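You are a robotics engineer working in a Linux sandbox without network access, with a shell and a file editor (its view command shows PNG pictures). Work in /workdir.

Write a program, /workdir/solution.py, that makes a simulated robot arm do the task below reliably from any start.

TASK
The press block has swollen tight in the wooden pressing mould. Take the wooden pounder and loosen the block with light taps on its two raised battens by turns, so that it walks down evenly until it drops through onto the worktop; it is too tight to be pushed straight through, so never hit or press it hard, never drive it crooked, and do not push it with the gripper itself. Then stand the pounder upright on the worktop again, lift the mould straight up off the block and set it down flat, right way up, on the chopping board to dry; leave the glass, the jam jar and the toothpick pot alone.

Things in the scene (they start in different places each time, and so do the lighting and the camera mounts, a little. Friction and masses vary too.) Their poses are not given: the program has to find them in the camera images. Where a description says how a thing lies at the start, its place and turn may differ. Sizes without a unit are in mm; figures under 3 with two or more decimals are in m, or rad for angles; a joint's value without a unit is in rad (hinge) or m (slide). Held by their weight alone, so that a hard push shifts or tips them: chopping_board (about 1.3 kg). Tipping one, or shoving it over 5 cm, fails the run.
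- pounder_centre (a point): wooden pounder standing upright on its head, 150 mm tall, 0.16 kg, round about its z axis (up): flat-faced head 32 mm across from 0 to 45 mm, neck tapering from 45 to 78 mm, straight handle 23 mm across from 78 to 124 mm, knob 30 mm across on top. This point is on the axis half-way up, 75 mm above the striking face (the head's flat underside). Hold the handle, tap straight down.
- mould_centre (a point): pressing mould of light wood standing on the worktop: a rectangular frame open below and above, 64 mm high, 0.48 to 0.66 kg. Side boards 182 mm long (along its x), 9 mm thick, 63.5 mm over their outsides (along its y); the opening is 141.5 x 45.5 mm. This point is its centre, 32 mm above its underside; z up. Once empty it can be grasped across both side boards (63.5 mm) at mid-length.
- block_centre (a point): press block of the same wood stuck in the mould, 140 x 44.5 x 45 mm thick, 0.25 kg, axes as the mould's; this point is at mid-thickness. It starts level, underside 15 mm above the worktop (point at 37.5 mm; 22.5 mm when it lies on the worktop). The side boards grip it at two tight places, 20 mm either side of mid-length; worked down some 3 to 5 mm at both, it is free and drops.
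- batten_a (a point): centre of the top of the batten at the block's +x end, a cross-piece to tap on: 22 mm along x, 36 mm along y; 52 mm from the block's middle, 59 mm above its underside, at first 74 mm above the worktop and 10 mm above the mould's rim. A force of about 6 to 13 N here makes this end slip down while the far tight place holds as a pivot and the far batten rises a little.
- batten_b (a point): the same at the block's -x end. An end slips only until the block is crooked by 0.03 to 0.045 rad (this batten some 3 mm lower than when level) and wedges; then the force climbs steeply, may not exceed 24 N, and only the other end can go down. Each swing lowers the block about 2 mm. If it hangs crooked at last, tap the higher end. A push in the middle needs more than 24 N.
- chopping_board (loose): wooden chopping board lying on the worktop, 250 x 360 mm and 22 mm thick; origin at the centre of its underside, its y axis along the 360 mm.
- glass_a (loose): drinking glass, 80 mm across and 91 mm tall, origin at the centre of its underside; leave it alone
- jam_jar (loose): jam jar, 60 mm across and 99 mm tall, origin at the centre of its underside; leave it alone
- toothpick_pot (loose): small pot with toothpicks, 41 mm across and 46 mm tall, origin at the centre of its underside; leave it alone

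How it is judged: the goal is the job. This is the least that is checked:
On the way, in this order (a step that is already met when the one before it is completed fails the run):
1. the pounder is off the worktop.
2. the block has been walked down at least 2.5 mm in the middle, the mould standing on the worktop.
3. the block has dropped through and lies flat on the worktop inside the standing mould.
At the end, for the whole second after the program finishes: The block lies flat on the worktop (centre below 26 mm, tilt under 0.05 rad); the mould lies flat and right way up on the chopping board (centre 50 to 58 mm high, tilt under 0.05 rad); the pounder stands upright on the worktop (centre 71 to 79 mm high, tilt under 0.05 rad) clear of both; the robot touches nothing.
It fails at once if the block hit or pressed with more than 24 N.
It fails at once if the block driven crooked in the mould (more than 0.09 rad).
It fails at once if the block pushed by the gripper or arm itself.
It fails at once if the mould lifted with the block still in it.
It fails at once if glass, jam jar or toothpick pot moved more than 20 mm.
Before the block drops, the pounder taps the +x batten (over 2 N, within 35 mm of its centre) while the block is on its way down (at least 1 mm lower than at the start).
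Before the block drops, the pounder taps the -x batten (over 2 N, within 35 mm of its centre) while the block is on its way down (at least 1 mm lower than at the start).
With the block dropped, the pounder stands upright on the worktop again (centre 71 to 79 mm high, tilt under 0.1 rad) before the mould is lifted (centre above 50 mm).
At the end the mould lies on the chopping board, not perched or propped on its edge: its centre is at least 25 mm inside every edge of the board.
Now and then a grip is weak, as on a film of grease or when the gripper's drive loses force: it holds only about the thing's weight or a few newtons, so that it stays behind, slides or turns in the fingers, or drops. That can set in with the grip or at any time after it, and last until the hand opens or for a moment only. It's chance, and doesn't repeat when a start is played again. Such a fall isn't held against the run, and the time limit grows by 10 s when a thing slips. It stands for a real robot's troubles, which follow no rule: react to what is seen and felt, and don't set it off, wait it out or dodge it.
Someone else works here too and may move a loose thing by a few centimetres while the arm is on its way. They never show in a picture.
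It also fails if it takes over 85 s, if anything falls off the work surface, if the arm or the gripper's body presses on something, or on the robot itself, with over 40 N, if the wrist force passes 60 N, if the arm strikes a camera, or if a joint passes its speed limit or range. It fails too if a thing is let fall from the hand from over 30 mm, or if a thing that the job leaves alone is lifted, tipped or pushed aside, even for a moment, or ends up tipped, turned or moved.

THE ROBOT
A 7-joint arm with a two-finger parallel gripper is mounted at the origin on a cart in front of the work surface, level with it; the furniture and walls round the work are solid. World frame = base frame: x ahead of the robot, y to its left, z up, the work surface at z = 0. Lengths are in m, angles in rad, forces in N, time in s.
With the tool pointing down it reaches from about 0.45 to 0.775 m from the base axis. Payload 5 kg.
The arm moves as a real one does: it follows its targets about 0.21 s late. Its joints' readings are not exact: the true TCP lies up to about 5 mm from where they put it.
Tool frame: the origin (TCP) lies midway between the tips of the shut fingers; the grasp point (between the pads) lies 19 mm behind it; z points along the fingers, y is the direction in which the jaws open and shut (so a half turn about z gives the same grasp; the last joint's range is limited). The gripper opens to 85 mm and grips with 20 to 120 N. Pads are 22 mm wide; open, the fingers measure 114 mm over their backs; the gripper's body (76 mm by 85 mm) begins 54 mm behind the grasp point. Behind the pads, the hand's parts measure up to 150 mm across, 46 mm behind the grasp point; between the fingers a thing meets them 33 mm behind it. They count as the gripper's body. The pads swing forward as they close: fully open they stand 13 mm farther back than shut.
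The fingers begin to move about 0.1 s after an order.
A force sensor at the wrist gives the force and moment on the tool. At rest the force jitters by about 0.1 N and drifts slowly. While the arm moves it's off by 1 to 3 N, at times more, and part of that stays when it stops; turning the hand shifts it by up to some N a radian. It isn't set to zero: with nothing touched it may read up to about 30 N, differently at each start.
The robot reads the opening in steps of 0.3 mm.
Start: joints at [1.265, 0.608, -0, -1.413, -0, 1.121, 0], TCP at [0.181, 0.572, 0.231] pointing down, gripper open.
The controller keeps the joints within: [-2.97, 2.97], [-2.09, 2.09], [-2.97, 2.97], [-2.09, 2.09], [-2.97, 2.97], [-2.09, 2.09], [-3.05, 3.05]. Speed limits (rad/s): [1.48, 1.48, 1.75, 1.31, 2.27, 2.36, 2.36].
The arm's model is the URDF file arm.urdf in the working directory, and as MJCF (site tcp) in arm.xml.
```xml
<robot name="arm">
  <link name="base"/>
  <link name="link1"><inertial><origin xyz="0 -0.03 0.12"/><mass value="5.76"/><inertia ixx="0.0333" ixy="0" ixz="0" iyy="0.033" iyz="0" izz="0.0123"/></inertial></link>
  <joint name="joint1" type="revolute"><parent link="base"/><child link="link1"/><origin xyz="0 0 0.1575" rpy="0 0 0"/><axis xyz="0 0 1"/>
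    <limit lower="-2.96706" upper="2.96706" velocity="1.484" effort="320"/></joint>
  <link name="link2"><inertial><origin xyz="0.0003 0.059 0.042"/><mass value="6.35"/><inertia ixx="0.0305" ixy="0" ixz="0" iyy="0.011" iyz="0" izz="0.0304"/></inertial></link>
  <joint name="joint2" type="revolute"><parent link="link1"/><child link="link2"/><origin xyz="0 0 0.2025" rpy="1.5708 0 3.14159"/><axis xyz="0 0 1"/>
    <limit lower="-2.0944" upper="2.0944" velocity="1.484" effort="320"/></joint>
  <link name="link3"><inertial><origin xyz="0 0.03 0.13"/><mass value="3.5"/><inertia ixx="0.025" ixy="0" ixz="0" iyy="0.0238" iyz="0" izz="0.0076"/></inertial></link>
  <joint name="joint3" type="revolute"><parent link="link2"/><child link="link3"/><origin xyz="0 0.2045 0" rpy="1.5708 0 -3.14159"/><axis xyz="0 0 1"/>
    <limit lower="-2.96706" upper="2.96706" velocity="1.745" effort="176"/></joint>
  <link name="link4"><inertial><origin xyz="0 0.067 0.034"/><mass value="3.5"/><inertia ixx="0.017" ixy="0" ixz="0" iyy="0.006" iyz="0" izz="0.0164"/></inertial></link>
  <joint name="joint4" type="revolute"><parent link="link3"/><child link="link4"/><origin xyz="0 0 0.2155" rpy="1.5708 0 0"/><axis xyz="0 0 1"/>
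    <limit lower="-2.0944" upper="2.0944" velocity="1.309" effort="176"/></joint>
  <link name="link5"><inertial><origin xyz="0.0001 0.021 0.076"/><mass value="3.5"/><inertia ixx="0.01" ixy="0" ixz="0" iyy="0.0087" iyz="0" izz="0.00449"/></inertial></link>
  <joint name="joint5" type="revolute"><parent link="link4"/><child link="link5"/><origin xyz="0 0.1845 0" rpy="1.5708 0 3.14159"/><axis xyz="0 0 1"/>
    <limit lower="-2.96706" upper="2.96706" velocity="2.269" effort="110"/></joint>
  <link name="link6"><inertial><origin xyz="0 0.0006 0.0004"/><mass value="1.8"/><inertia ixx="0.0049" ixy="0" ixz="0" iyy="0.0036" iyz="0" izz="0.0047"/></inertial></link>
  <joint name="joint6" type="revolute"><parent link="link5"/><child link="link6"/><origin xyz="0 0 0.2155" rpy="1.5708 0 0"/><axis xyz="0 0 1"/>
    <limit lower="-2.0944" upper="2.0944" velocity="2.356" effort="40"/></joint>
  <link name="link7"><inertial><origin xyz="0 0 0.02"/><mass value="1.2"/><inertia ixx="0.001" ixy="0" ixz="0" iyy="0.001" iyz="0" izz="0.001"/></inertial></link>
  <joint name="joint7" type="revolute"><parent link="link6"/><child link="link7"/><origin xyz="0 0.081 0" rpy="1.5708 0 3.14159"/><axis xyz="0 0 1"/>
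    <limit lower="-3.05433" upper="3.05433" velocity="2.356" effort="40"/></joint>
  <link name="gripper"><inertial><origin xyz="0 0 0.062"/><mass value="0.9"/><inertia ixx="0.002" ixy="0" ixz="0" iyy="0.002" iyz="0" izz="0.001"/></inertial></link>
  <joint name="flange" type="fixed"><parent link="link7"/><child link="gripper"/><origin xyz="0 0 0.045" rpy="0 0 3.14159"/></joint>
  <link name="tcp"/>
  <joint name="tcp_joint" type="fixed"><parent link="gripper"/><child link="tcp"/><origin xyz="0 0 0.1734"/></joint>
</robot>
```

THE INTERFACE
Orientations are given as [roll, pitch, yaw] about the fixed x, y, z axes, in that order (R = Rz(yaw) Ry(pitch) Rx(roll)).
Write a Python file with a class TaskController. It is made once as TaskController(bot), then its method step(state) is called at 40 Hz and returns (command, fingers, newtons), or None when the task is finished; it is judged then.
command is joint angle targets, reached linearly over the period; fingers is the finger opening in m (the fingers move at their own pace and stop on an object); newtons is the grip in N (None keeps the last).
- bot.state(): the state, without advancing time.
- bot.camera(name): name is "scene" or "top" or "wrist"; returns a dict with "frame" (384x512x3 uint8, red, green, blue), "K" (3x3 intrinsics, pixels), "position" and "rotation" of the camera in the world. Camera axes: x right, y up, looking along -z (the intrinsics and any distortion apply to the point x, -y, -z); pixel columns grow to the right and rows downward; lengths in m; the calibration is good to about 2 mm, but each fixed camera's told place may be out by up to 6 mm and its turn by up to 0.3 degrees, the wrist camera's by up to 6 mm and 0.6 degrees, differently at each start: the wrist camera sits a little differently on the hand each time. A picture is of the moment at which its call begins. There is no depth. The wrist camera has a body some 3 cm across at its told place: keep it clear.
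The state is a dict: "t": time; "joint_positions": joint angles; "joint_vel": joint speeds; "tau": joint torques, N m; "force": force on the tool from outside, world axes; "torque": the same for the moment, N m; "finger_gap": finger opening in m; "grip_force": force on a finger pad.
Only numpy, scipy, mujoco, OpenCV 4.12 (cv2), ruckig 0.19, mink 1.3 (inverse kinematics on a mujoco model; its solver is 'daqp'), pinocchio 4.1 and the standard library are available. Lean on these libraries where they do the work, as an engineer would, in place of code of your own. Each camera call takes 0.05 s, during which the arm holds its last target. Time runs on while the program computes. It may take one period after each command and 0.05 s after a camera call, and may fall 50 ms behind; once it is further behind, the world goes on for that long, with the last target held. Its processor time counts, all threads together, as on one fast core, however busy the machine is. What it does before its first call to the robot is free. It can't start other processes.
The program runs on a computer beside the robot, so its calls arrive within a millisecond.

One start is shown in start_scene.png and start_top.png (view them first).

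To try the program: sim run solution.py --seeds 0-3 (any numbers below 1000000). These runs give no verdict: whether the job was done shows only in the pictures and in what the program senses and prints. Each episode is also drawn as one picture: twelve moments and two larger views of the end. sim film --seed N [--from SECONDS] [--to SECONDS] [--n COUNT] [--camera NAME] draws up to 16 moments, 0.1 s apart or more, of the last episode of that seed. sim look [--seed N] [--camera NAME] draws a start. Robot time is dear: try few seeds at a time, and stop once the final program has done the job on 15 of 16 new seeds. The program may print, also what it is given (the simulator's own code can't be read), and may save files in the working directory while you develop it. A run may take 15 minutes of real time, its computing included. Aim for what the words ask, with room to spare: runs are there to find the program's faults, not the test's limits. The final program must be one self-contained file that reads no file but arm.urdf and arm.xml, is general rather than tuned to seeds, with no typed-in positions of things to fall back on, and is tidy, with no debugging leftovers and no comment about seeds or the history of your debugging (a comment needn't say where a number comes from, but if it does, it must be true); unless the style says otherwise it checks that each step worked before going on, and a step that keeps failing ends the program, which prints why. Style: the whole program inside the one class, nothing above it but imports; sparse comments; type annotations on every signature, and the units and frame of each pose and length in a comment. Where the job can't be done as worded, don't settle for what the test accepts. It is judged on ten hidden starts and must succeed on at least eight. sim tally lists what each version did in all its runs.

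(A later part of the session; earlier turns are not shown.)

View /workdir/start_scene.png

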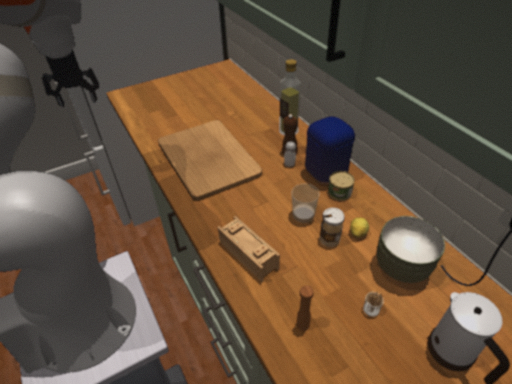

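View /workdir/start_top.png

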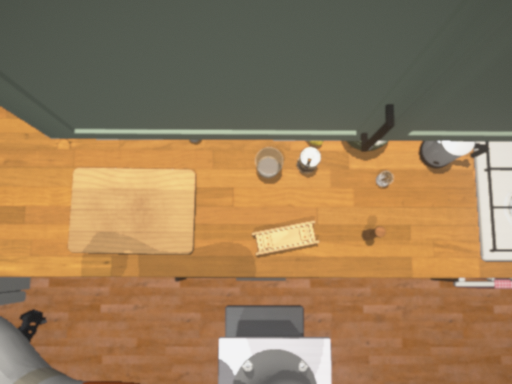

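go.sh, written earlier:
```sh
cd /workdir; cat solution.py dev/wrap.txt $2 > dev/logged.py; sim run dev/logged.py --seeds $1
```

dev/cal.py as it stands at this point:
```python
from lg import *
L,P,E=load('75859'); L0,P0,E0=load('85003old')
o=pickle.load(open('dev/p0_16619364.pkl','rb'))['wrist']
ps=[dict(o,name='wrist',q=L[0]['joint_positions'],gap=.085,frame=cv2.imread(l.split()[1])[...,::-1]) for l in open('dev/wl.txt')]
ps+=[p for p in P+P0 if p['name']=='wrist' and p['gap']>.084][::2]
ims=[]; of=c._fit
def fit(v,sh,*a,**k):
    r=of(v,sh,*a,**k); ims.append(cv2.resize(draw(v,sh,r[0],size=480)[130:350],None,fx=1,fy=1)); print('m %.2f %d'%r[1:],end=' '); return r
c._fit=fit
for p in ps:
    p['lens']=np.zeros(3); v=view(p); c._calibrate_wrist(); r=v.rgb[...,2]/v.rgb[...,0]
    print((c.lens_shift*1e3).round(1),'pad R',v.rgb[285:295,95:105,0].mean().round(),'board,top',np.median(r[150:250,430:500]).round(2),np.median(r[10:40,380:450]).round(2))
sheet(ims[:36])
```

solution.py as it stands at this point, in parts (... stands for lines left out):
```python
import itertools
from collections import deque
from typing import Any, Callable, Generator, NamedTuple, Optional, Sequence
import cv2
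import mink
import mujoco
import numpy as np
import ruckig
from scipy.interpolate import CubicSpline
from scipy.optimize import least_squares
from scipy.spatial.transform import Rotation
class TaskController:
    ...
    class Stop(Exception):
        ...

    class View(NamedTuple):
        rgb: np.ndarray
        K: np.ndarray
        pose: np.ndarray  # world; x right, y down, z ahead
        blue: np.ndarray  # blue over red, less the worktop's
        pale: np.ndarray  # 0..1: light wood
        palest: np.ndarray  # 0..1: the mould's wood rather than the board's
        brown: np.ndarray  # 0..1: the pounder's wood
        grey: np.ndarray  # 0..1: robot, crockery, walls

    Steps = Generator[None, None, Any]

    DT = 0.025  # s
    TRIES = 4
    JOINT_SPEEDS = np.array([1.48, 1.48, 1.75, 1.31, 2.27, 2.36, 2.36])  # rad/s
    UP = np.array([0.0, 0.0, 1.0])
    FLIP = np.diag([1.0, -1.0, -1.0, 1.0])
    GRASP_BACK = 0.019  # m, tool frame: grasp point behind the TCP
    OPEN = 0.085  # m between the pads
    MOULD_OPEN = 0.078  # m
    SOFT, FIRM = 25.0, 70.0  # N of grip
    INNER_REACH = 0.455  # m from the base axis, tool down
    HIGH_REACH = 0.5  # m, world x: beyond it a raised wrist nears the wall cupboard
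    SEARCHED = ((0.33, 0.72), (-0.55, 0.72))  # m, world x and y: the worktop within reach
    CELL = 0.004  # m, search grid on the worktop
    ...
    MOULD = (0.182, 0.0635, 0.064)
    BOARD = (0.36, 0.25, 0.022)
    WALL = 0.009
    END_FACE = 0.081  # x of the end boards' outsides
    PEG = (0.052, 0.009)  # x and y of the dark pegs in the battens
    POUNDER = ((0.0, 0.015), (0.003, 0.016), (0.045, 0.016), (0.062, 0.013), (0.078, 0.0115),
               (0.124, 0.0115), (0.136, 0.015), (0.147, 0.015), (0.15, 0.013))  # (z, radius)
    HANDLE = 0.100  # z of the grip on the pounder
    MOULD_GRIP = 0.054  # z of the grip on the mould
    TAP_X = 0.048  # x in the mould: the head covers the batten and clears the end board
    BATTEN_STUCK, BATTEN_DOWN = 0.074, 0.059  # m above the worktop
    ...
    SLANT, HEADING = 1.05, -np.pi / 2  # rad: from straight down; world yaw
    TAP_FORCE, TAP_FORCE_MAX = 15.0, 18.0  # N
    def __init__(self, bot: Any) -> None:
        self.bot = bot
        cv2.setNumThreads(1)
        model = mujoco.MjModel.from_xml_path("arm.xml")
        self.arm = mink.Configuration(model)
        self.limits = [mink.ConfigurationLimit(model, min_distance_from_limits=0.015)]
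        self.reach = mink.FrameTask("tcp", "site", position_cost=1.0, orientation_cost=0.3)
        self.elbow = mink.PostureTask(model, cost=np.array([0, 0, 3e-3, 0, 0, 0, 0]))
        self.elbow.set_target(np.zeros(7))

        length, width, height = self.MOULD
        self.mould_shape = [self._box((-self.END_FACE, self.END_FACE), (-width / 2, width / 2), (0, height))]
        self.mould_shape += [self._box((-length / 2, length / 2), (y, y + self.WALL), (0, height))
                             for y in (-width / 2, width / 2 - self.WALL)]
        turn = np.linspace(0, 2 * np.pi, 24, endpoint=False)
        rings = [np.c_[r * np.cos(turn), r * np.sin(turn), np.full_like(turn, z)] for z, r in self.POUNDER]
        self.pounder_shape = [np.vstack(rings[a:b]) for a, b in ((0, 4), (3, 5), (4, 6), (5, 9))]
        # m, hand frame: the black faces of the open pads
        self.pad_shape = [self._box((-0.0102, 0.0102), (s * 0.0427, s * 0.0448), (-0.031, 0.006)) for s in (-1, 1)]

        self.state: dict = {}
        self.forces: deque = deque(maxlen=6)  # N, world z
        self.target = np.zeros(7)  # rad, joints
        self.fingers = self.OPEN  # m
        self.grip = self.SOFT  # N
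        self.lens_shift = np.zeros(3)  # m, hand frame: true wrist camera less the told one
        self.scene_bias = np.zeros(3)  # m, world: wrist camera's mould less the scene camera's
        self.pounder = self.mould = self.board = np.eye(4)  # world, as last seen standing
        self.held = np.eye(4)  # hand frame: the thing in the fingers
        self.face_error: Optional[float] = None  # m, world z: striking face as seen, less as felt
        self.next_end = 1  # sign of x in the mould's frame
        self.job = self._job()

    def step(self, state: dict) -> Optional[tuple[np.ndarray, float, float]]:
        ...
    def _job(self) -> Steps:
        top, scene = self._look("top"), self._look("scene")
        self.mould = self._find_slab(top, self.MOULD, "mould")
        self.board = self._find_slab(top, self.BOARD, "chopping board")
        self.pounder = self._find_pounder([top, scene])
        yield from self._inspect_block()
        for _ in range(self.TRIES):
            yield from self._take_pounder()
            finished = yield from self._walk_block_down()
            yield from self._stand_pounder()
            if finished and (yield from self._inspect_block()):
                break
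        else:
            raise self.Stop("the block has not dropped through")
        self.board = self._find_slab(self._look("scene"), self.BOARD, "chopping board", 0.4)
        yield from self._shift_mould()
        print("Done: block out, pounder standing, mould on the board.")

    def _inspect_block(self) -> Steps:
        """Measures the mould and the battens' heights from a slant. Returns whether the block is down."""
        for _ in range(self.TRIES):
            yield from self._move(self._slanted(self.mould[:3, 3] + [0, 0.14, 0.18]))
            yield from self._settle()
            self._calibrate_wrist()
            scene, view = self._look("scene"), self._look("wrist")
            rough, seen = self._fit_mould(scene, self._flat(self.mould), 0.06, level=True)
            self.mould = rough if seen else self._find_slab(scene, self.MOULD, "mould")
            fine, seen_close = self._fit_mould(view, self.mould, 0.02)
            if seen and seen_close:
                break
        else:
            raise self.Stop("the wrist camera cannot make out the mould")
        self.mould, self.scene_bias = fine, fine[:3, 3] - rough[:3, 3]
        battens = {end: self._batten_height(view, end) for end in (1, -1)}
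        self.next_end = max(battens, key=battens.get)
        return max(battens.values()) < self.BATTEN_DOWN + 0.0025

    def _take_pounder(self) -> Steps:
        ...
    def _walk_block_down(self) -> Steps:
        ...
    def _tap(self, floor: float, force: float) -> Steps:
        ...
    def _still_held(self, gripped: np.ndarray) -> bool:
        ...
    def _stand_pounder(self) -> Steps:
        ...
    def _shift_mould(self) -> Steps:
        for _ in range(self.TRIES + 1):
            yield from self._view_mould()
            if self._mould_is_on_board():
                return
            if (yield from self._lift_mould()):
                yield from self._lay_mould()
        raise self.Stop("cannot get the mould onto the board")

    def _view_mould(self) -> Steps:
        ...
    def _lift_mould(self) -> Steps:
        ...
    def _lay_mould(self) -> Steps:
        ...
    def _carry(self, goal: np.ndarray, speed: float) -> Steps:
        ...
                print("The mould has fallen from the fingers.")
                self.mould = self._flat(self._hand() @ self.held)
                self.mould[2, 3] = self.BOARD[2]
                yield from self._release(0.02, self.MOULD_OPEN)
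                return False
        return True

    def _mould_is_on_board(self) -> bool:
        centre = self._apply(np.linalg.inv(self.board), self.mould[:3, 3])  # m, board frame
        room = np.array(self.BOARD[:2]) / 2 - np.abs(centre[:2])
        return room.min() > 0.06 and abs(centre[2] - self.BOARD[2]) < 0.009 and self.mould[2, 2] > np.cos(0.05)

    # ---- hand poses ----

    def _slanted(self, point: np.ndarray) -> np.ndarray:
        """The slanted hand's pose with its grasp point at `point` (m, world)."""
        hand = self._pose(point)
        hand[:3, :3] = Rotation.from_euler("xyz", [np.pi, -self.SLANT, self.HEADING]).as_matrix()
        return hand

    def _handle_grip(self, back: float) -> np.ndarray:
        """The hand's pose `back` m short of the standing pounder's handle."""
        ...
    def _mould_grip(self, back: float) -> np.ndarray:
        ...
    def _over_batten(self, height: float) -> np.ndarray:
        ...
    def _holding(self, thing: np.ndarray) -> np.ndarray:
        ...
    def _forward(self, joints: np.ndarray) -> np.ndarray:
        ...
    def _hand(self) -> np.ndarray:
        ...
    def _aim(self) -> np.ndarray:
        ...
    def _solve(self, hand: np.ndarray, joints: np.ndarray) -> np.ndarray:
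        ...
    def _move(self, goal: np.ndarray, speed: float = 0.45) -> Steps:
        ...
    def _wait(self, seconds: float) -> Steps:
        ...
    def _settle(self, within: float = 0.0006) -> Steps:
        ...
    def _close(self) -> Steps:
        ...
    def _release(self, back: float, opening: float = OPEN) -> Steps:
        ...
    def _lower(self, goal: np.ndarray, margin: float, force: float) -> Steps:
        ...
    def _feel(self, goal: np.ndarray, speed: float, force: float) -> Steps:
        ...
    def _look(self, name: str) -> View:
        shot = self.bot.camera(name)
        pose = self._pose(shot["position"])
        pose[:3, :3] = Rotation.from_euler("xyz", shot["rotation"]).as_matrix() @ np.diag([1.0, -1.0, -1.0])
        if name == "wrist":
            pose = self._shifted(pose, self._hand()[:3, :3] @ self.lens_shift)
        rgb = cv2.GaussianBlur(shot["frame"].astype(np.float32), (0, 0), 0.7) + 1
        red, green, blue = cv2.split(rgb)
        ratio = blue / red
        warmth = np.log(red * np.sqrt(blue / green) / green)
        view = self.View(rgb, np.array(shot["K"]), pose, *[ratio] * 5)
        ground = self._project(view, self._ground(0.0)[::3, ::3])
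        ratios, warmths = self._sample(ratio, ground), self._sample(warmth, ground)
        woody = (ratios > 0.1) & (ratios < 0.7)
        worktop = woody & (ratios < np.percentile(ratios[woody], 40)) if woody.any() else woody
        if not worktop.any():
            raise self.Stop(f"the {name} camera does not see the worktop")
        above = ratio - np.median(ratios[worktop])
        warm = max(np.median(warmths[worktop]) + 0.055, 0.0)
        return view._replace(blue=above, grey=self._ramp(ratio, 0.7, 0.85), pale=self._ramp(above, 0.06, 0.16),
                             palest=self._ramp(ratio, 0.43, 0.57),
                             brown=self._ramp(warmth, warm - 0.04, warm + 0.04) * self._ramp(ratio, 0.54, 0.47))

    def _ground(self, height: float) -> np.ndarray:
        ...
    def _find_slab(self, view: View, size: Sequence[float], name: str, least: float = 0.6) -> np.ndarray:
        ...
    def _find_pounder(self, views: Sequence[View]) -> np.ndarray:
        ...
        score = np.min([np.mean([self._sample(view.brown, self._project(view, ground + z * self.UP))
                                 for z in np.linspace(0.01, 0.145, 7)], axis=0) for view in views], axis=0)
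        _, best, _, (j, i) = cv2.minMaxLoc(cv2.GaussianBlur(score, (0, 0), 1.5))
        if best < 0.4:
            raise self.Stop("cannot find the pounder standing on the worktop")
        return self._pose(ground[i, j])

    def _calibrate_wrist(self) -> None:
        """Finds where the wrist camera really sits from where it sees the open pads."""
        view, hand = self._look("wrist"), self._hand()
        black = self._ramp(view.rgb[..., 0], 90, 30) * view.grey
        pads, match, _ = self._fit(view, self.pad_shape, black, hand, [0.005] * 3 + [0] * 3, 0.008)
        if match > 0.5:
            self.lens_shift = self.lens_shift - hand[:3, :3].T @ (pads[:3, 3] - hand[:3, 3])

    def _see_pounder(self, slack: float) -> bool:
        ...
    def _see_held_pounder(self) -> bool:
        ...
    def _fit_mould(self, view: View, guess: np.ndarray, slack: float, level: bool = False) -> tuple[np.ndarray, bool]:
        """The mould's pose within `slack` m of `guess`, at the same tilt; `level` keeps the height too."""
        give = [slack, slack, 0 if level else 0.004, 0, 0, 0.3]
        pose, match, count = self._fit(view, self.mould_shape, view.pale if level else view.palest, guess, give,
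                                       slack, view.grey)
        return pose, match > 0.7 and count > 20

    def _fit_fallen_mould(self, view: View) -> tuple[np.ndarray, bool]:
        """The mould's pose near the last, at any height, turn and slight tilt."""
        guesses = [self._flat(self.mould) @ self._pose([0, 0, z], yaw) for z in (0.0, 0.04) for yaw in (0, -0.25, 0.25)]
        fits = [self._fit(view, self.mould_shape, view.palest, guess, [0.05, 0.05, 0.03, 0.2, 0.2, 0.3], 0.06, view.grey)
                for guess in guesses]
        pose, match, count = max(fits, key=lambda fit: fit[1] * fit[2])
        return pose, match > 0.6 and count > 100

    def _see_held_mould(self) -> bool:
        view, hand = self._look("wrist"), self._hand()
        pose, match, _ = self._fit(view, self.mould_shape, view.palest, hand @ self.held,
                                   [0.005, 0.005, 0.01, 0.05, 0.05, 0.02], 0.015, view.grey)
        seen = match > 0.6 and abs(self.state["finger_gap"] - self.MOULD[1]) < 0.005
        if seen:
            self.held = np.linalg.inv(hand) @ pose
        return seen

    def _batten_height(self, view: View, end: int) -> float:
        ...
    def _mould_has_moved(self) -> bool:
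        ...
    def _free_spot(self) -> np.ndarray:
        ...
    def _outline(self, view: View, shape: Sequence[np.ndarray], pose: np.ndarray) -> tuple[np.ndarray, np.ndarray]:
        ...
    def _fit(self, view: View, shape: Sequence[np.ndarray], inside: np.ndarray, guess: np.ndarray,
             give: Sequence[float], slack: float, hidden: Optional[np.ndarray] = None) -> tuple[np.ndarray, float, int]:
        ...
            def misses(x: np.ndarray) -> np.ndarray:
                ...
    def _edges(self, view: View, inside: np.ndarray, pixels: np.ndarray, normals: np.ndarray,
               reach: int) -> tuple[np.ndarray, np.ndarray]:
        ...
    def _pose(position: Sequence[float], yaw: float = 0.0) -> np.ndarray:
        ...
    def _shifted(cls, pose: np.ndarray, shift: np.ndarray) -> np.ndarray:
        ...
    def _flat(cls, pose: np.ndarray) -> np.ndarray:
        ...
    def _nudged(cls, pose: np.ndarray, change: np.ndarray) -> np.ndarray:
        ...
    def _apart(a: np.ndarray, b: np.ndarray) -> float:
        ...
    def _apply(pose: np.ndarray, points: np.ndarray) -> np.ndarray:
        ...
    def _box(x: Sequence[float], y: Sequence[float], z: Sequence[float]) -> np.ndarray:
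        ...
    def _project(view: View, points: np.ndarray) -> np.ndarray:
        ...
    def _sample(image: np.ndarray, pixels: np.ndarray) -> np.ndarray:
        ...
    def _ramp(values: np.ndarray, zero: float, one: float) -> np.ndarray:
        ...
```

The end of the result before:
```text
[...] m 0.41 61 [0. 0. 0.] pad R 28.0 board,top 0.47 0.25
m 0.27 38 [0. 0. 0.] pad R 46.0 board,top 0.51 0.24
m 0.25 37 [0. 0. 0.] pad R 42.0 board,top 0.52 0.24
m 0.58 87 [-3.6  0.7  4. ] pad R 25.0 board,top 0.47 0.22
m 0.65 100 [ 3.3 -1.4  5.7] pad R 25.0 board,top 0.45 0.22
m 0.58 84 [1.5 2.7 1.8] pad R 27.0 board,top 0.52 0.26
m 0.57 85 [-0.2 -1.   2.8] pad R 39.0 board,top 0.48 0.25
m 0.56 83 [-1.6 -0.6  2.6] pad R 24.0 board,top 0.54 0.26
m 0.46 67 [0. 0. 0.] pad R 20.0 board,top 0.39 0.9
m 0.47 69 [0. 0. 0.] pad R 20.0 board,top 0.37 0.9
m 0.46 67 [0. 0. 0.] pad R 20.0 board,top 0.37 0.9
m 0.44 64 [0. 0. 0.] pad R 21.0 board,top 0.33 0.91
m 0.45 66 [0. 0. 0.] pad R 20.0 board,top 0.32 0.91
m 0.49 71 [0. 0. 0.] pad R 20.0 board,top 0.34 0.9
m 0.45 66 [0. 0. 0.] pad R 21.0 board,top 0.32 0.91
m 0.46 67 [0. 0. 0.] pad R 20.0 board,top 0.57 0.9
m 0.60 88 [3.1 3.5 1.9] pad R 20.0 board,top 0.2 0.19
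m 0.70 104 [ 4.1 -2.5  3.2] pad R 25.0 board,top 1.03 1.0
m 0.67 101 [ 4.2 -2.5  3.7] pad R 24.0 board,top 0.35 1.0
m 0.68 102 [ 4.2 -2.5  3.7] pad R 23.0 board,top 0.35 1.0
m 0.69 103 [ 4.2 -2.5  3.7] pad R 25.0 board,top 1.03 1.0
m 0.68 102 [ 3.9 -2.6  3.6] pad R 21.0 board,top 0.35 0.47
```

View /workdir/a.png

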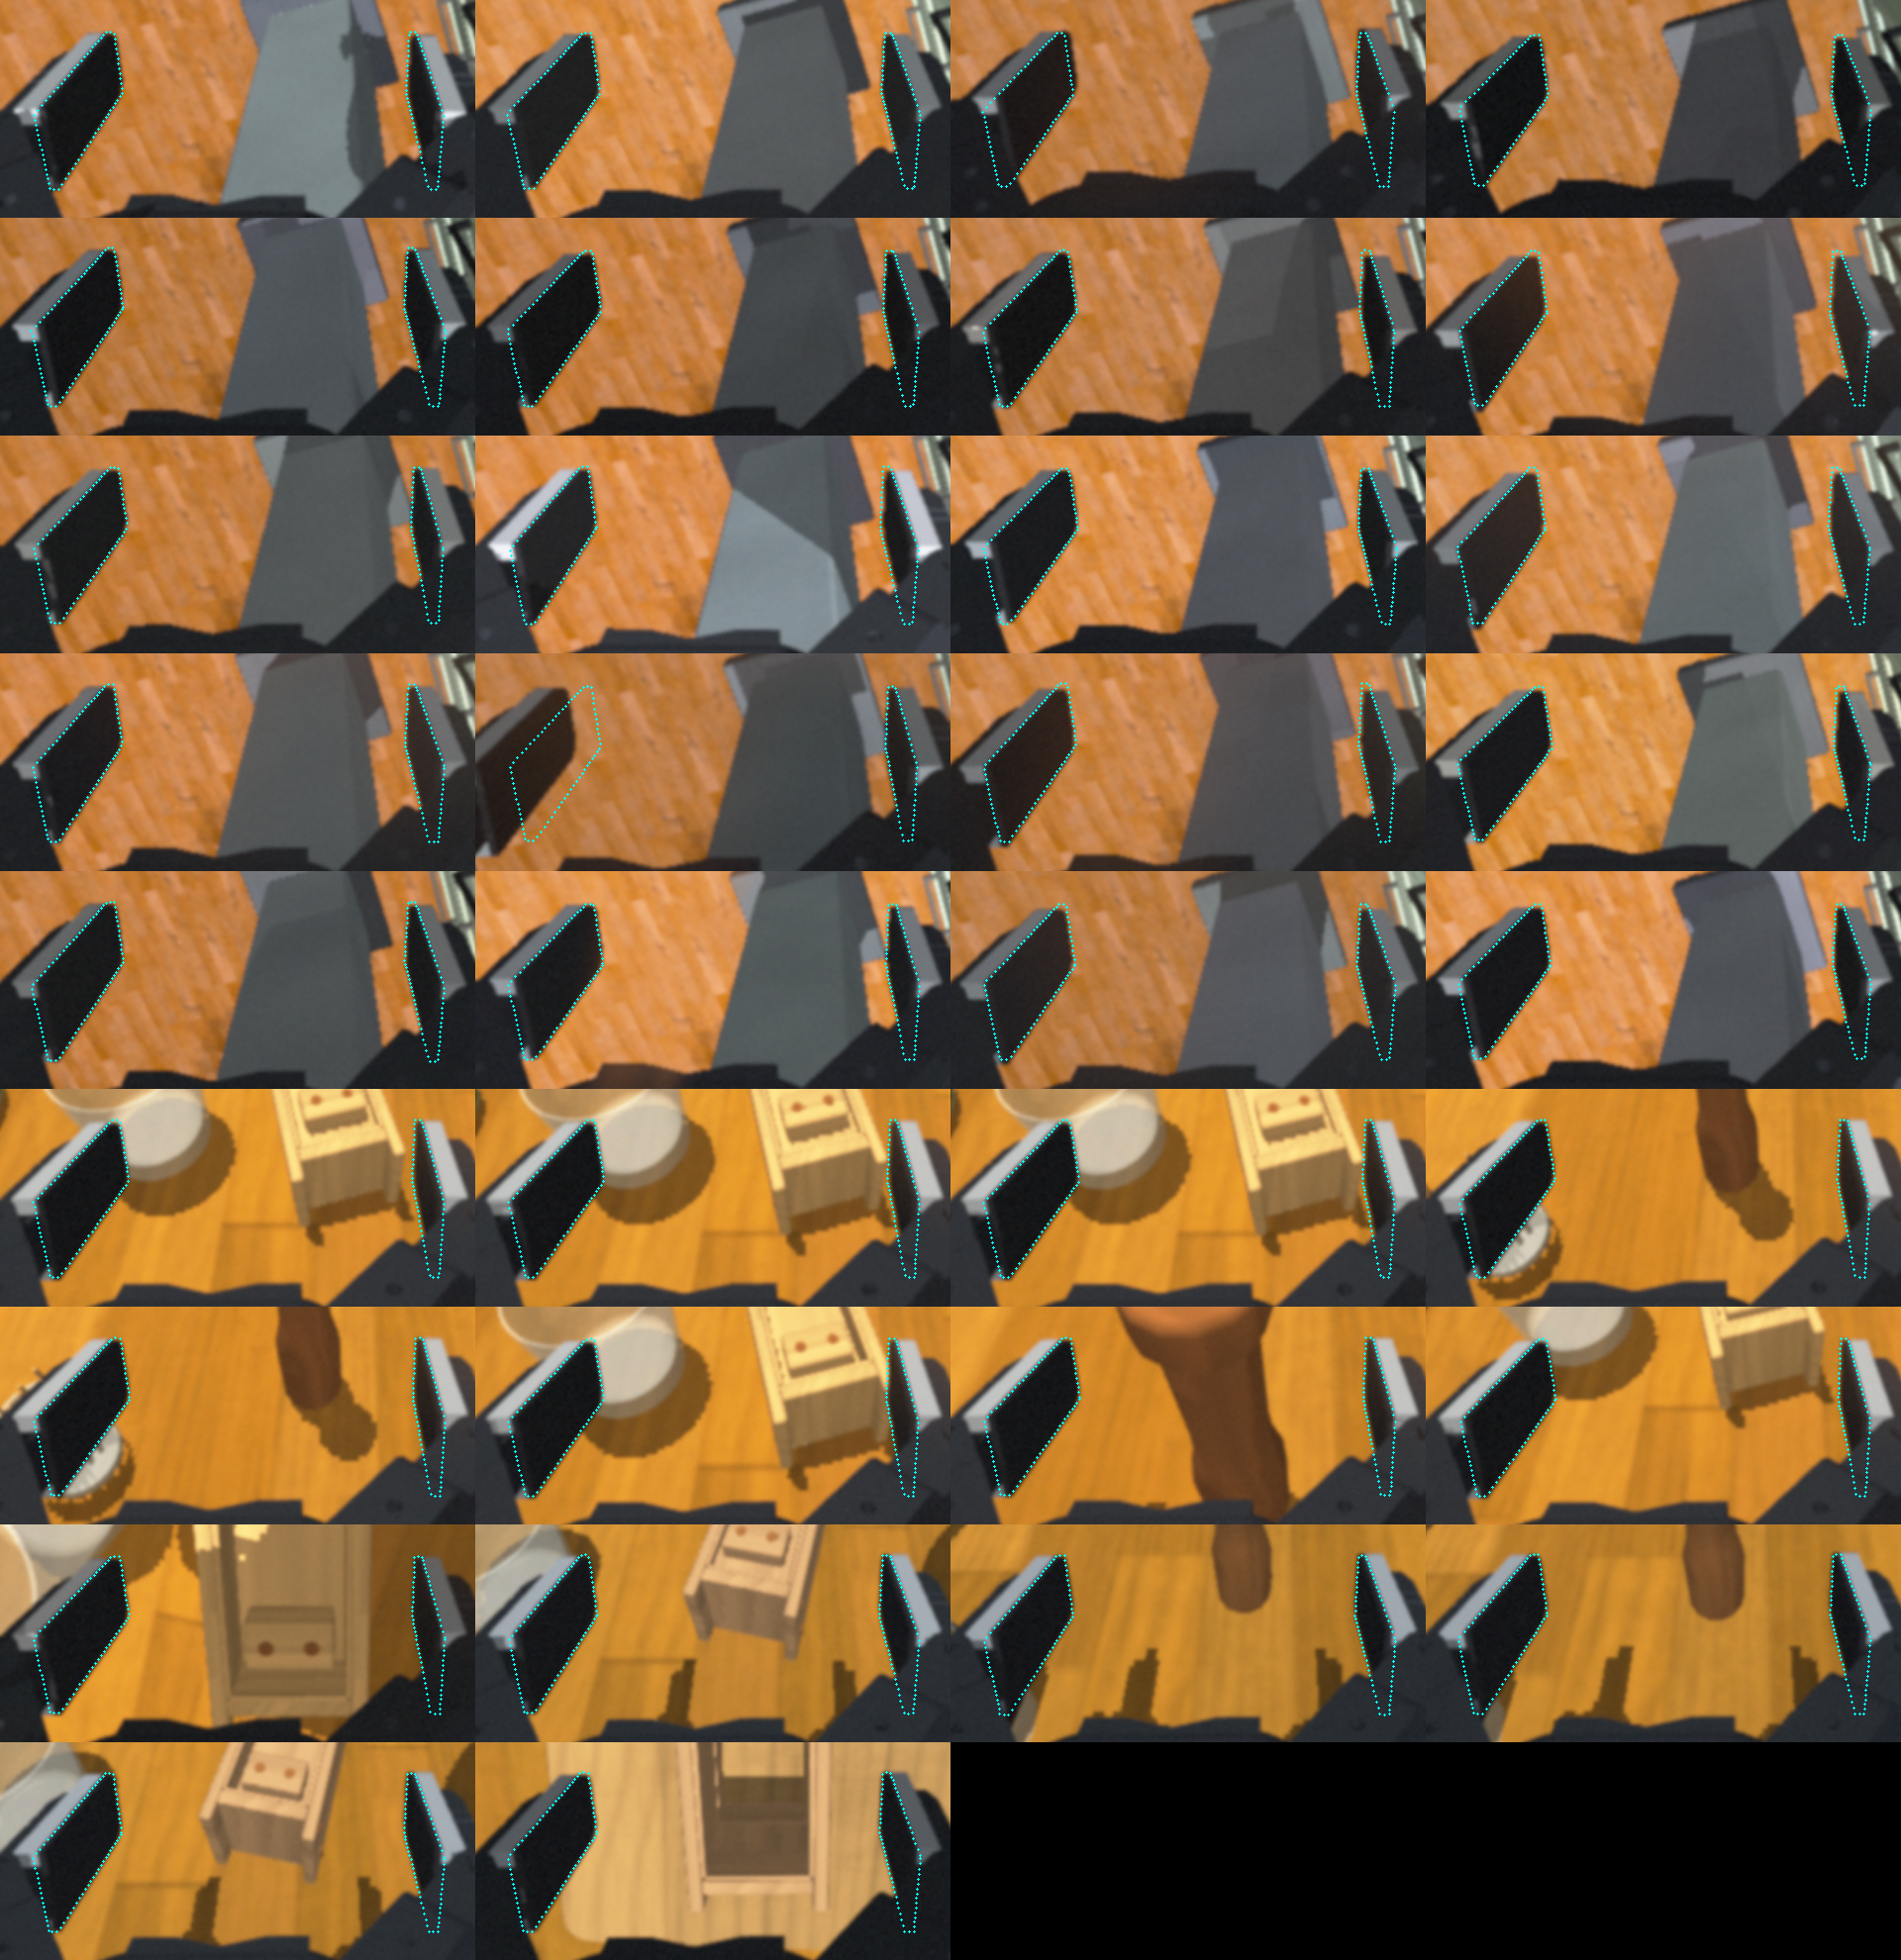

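```bash
cd /workdir && python3 - <<'E'
s=open('solution.py').read()
s=s.replace("black = self._ramp(view.rgb[..., 0], 90, 30) * view.grey","black = self._ramp(np.log(view.rgb[..., 0]), np.log(110), np.log(28))")
open('solution.py','w').write(s)
E
sed -i 's/^sheet/print(np.mean(LS[:20],0),np.std(LS[:20],0)); sheet/; s/^for p in ps:/LS=[]\nfor p in ps:/; s/c._calibrate_wrist(); r=/c._calibrate_wrist(); LS.append(c.lens_shift*1e3); r=/' dev/cal.py; python3 dev/cal.py;  python3 -c "
import cv2,numpy as np
ims=[cv2.resize(cv2.imread(l.split()[1]),None,fx=.75,fy=.75) for l in open('dev/wl.txt')]
cv2.imwrite('b.png',np.vstack([np.hstack(ims[i:i+5]) for i in range(0,20,5)]))"
```

View /workdir/b.png

```text
m 0.66 95 [ 4.9 -1.2 -0.1] pad R 22.0 board,top 0.47 0.23
m 0.68 102 [-0.1 -0.8  4.3] pad R 32.0 board,top 0.51 0.26
m 0.65 90 [-0.4 -0.8 -2.7] pad R 29.0 board,top 0.52 0.25
m 0.65 90 [-4.  -2.  -1.2] pad R 18.0 board,top 0.51 0.23
m 0.68 104 [ 0.6 -2.5  6.1] pad R 20.0 board,top 0.51 0.24
m 0.68 100 [0.7 1.  2.7] pad R 21.0 board,top 0.49 0.23
m 0.65 96 [1.6 1.7 1.9] pad R 21.0 board,top 0.48 0.21
m 0.47 70 [0. 0. 0.] pad R 36.0 board,top 0.51 0.24
m 0.67 94 [ 4.2  3.2 -1.2] pad R 26.0 board,top 0.45 0.21
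m 0.63 90 [ 5.4 -2.  -1.4] pad R 42.0 board,top 0.5 0.25
m 0.68 103 [-1.8 -0.2  5.4] pad R 27.0 board,top 0.56 0.27
m 0.68 101 [ 0.4 -3.5  3.3] pad R 45.0 board,top 0.52 0.26
m 0.56 83 [ 2.7 -2.2  2.9] pad R 28.0 board,top 0.47 0.25
m 0.55 83 [-0.7  4.8  4.9] pad R 46.0 board,top 0.51 0.24
m 0.55 83 [3.1 0.3 4.4] pad R 42.0 board,top 0.52 0.24
m 0.67 101 [-3.5  0.7  4.1] pad R 25.0 board,top 0.47 0.22
m 0.71 108 [ 3.5 -1.4  5.3] pad R 25.0 board,top 0.45 0.22
m 0.68 100 [1.6 2.6 1.2] pad R 27.0 board,top 0.52 0.26
m 0.66 99 [ 0.  -0.9  3.8] pad R 39.0 board,top 0.48 0.25
m 0.65 96 [-1.5 -0.7  2.4] pad R 24.0 board,top 0.54 0.26
m 0.63 93 [3.3 3.5 1.7] pad R 20.0 board,top 0.39 0.9
m 0.61 90 [3.3 3.4 1.8] pad R 20.0 board,top 0.37 0.9
m 0.62 91 [3.3 3.4 1.8] pad R 20.0 board,top 0.37 0.9
m 0.63 93 [3.4 3.5 1.7] pad R 21.0 board,top 0.33 0.91
m 0.64 94 [3.5 3.6 1.7] pad R 20.0 board,top 0.32 0.91
m 0.59 87 [3.5 3.5 2. ] pad R 20.0 board,top 0.34 0.9
m 0.62 91 [3.3 3.5 1.8] pad R 21.0 board,top 0.32 0.91
m 0.63 93 [3.3 3.5 1.5] pad R 20.0 board,top 0.57 0.9
m 0.69 101 [3.3 3.6 1.6] pad R 20.0 board,top 0.2 0.19
m 0.70 103 [ 4.3 -2.5  2.9] pad R 25.0 board,top 1.03 1.0
m 0.68 101 [ 4.3 -2.5  3. ] pad R 24.0 board,top 0.35 1.0
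m 0.70 104 [ 4.3 -2.5  3. ] pad R 23.0 board,top 0.35 1.0
m 0.71 105 [ 4.4 -2.6  3.3] pad R 25.0 board,top 1.03 1.0
m 0.70 103 [ 4.1 -2.6  3.1] pad R 21.0 board,top 0.35 0.47
[ 0.8318 -0.1907  2.3045] [2.5072 2.0148 2.5663]
```

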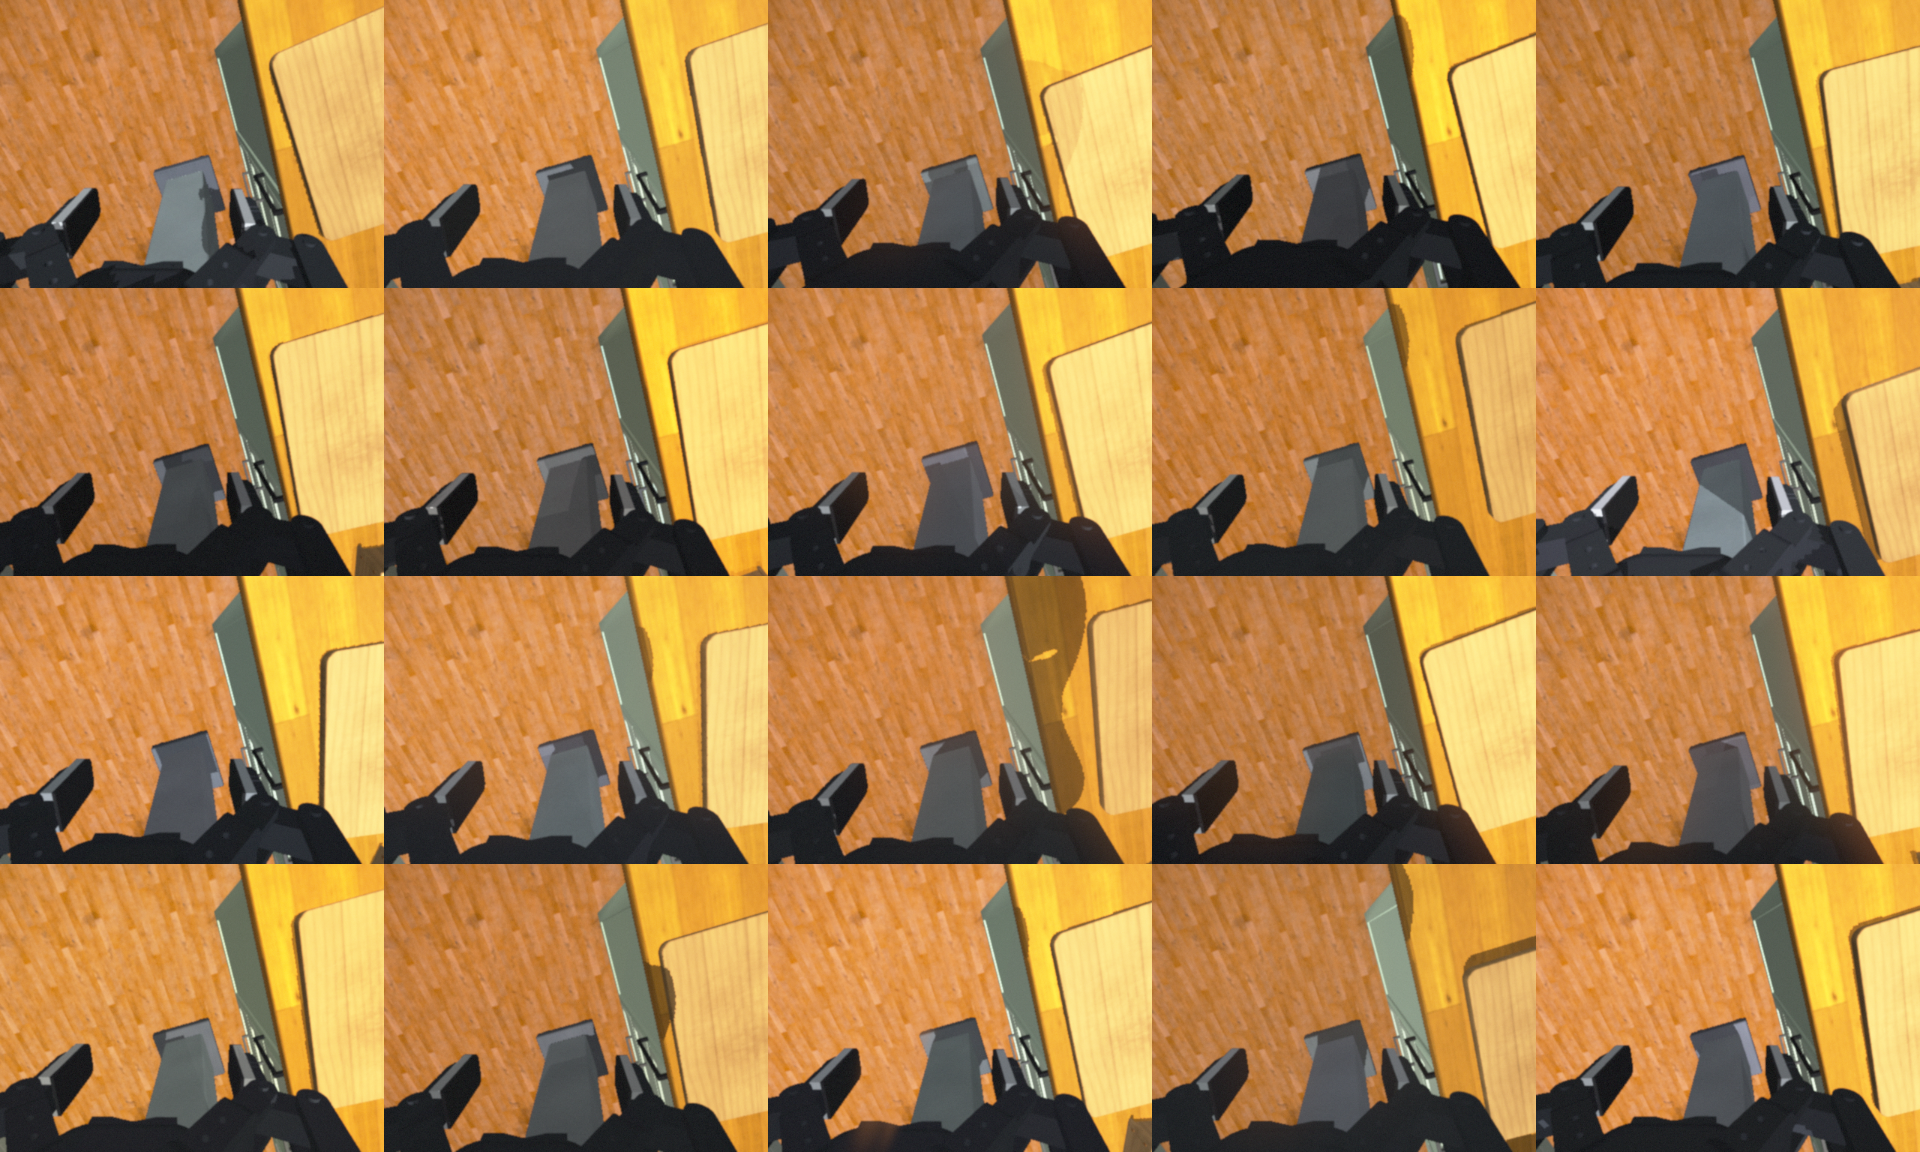

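```bash
cd /workdir && python3 - <<'E'
s=open('solution.py').read()
def between(a,b,new):
    global s
    i=s.index(a); j=s.index(b,i); s=s[:i]+new+s[j:]
def rep(a,b):
    global s
    assert a in s,a
    s=s.replace(a,b)
rep("(-0.031, 0.006))","(-0.033, 0.004))")
rep("        palest: np.ndarray  # 0..1: the mould's wood rather than the board's\n","")
rep("*[ratio] * 5","*[ratio] * 4")
rep("                             palest=self._ramp(ratio, 0.43, 0.57),\n","")
rep("def _calibrate_wrist(self) -> None:","def _calibrate_wrist(self) -> bool:")
rep('''        if match > 0.5:
            self.lens_shift = self.lens_shift - hand[:3, :3].T @ (pads[:3, 3] - hand[:3, 3])
''','''        if match > 0.4:
            self.lens_shift = self.lens_shift - hand[:3, :3].T @ (pads[:3, 3] - hand[:3, 3])
        return match > 0.4
''')
rep("            self._calibrate_wrist()\n","            calibrated = self._calibrate_wrist()\n")
rep("if seen and seen_close:","if calibrated and seen and seen_close:")
rep('''        battens = {''','''        side = self._sample(view.rgb, self._project(view, self._apply(fine, self._box((-0.07, -0.06), (-0.01, 0, 0.01), (0.01, 0.02, 0.03)))))
        self.mould_tone = float(np.median(side[:, 2] / side[:, 1]))
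        battens = {''')
rep("        self.face_error:","        self.mould_tone = 0.0  # blue over green in the wrist camera\n        self.face_error:")
rep("view.pale if level else view.palest, guess, give,\n                                       slack, view.grey)","self._mould_colour(view, guess), guess, give, slack, view.grey)")
rep("self._fit(view, self.mould_shape, view.palest, guess, [0.05, 0.05, 0.03, 0.2, 0.2, 0.3], 0.06, view.grey)\n                for guess","self._fit(view, self.mould_shape, colour, guess, [0.05, 0.05, 0.03, 0.2, 0.2, 0.3], 0.06, view.grey)\n                for guess")
rep("        fits = [","        colour = self._mould_colour(view, self.mould)\n        fits = [")
rep("view.palest, hand @ self.held","self._mould_colour(view, hand), hand @ self.held")
rep("    def _fit_fallen_mould",'''    def _mould_colour(self, view: View, pose: np.ndarray) -> np.ndarray:
        """What tells the mould at `pose` from its background; the board is nearly as pale."""
        if self._room_on_board(pose) < 0:
            return view.pale
        return self._ramp(view.rgb[..., 2] / view.rgb[..., 1], self.mould_tone - 0.13, self.mould_tone + 0.03)

    def _fit_fallen_mould''')
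between("    def _mould_is_on_board","    # ---- hand poses",'''    def _mould_is_on_board(self) -> bool:
        return (self._room_on_board(self.mould) > 0.07 and abs(self.mould[2, 3] - self.BOARD[2]) < 0.01
                and self.mould[2, 2] > np.cos(0.05))

    def _room_on_board(self, pose: np.ndarray) -> float:
        """How far (m) the origin of `pose` lies inside the board's nearest edge."""
        centre = self._apply(np.linalg.inv(self.board), pose[:3, 3])
        return float((np.array(self.BOARD[:2]) / 2 - np.abs(centre[:2])).min())

''')
rep('''        self.board = self._find_slab(self._look("scene"), self.BOARD, "chopping board", 0.4)
''','')
rep('''        for _ in range(self.TRIES + 1):
            yield from self._view_mould()
''','''        for attempt in range(self.TRIES + 1):
            yield from self._view_mould()
            if attempt == 0:
                self.board = self._find_slab(self._look("top"), self.BOARD, "chopping board", 0.4)
''')
open('solution.py','w').write(s)
s=open('dev/wrap.txt').read()
s=s.replace("super()._calibrate_wrist(); print('lens',(s.lens_shift*1e3).round(1))","r=super()._calibrate_wrist(); print('lens',(s.lens_shift*1e3).round(1),r); return r")
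s=s.replace("    def _fit(s,","    def _look(s,n):\n        v=super()._look(n); s.ids=getattr(s,'ids',{}); s.ids[id(v.rgb)]=len(s.P)-1; return v\n    def _fit(s,").replace("f_code.co_name,len(s.P)-1,r)","f_code.co_name,s.ids[id(view.rgb)],r)")
open('dev/wrap.txt','w').write(s)
E
sed -i "/'_inspect_block' in p/d" dev/show.py
bash dev/go.sh 1-3
```

```text
seed 1: stopped at 58.59 s: the force at the wrist passed 60 N (58.59 s, 1.14 s of it while the program computed)
  peaks (forces smoothed over 0.04 s; joint_speed as a share of its limit): {'wrist_N': 80.2, 'joint_speed': 0.71}
  printed:
    log 75859
    lens [ 3.3  3.4 -0.3] True
    t 3.2 batten 1 75.0
    t 3.2 batten -1 74.5
    t 13.9 tap 1 depth 71.3 peak 12.5 err -3.6
    t 17.9 tap -1 depth 69.5 peak 12.4 err -3.6
    t 21.6 tap 1 depth 66.8 peak 8.9 err -3.6
    t 25.4 tap -1 depth 64.2 peak 9.0 err -3.6
    t 29.4 tap 1 depth 60.2 peak 2.6 err -3.6
    t 32.7 tap -1 depth 60.3 peak 0.2 err -3.6
    lens [ 3.3  3.4 -0.3] True
    t 40.9 batten 1 61.0
    t 40.9 batten -1 60.5
seed 2: stopped at 75.83 s: the force at the wrist passed 60 N (75.83 s, 1.57 s of it while the program computed)
  peaks (forces smoothed over 0.04 s; joint_speed as a share of its limit): {'wrist_N': 131.36, 'joint_speed': 0.72}; upsets: ['pounder was moved 19 mm at 4.4 s']
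  printed:
    log 63333
    lens [ 5.2 -1.1 -2.6] True
    t 3.3 batten 1 75.5
    t 3.3 batten -1 74.5
    t 14.8 tap 1 depth 62.1 peak 11.7 err -3.0
    The pounder has slipped in the fingers.
    t 30.3 tap -1 depth 70.6 peak 11.3 err -3.0
    t 33.9 tap 1 depth 69.1 peak 9.1 err -3.0
    t 37.6 tap -1 depth 66.6 peak 8.7 err -3.0
    t 41.4 tap 1 depth 63.3 peak 8.9 err -3.0
    t 45.2 tap -1 depth 60.3 peak 1.7 err -3.0
    t 48.6 tap 1 depth 60.3 peak 0.5 err -3.0
    lens [ 5.2 -1.1 -2.6] True
    t 56.1 batten 1 60.0
    t 56.1 batten -1 59.0
seed 3: stopped at 58.59 s: the force at the wrist passed 60 N (58.59 s, 1.1 s of it while the program computed)
  peaks (forces smoothed over 0.04 s; joint_speed as a share of its limit): {'wrist_N': 83.0, 'joint_speed': 0.72}; upsets: ['pounder was moved 25 mm at 4.2 s']
  printed:
    log 11575
    lens [ 0.6 -0.7  1.4] True
    t 3.2 batten 1 74.0
    t 3.2 batten -1 74.0
    t 13.5 tap 1 depth 71.4 peak 12.0 err -3.6
    t 17.5 tap -1 depth 69.3 peak 11.9 err -3.6
    t 21.3 tap 1 depth 66.7 peak 9.5 err -3.6
    t 25.1 tap -1 depth 63.6 peak 8.0 err -3.6
    t 28.9 tap 1 depth 60.2 peak 1.5 err -3.6
    t 32.3 tap -1 depth 60.3 peak 0.1 err -3.6
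    lens [ 0.6 -0.7  1.4] True
    t 40.2 batten 1 59.5
    t 40.2 batten -1 59.5
seed 1 drawn, picture: /workdir/pics/film_10_1.png
seed 2 drawn, picture: /workdir/pics/film_10_2.png
seed 3 drawn, picture: /workdir/pics/film_10_3.png
3 run
```

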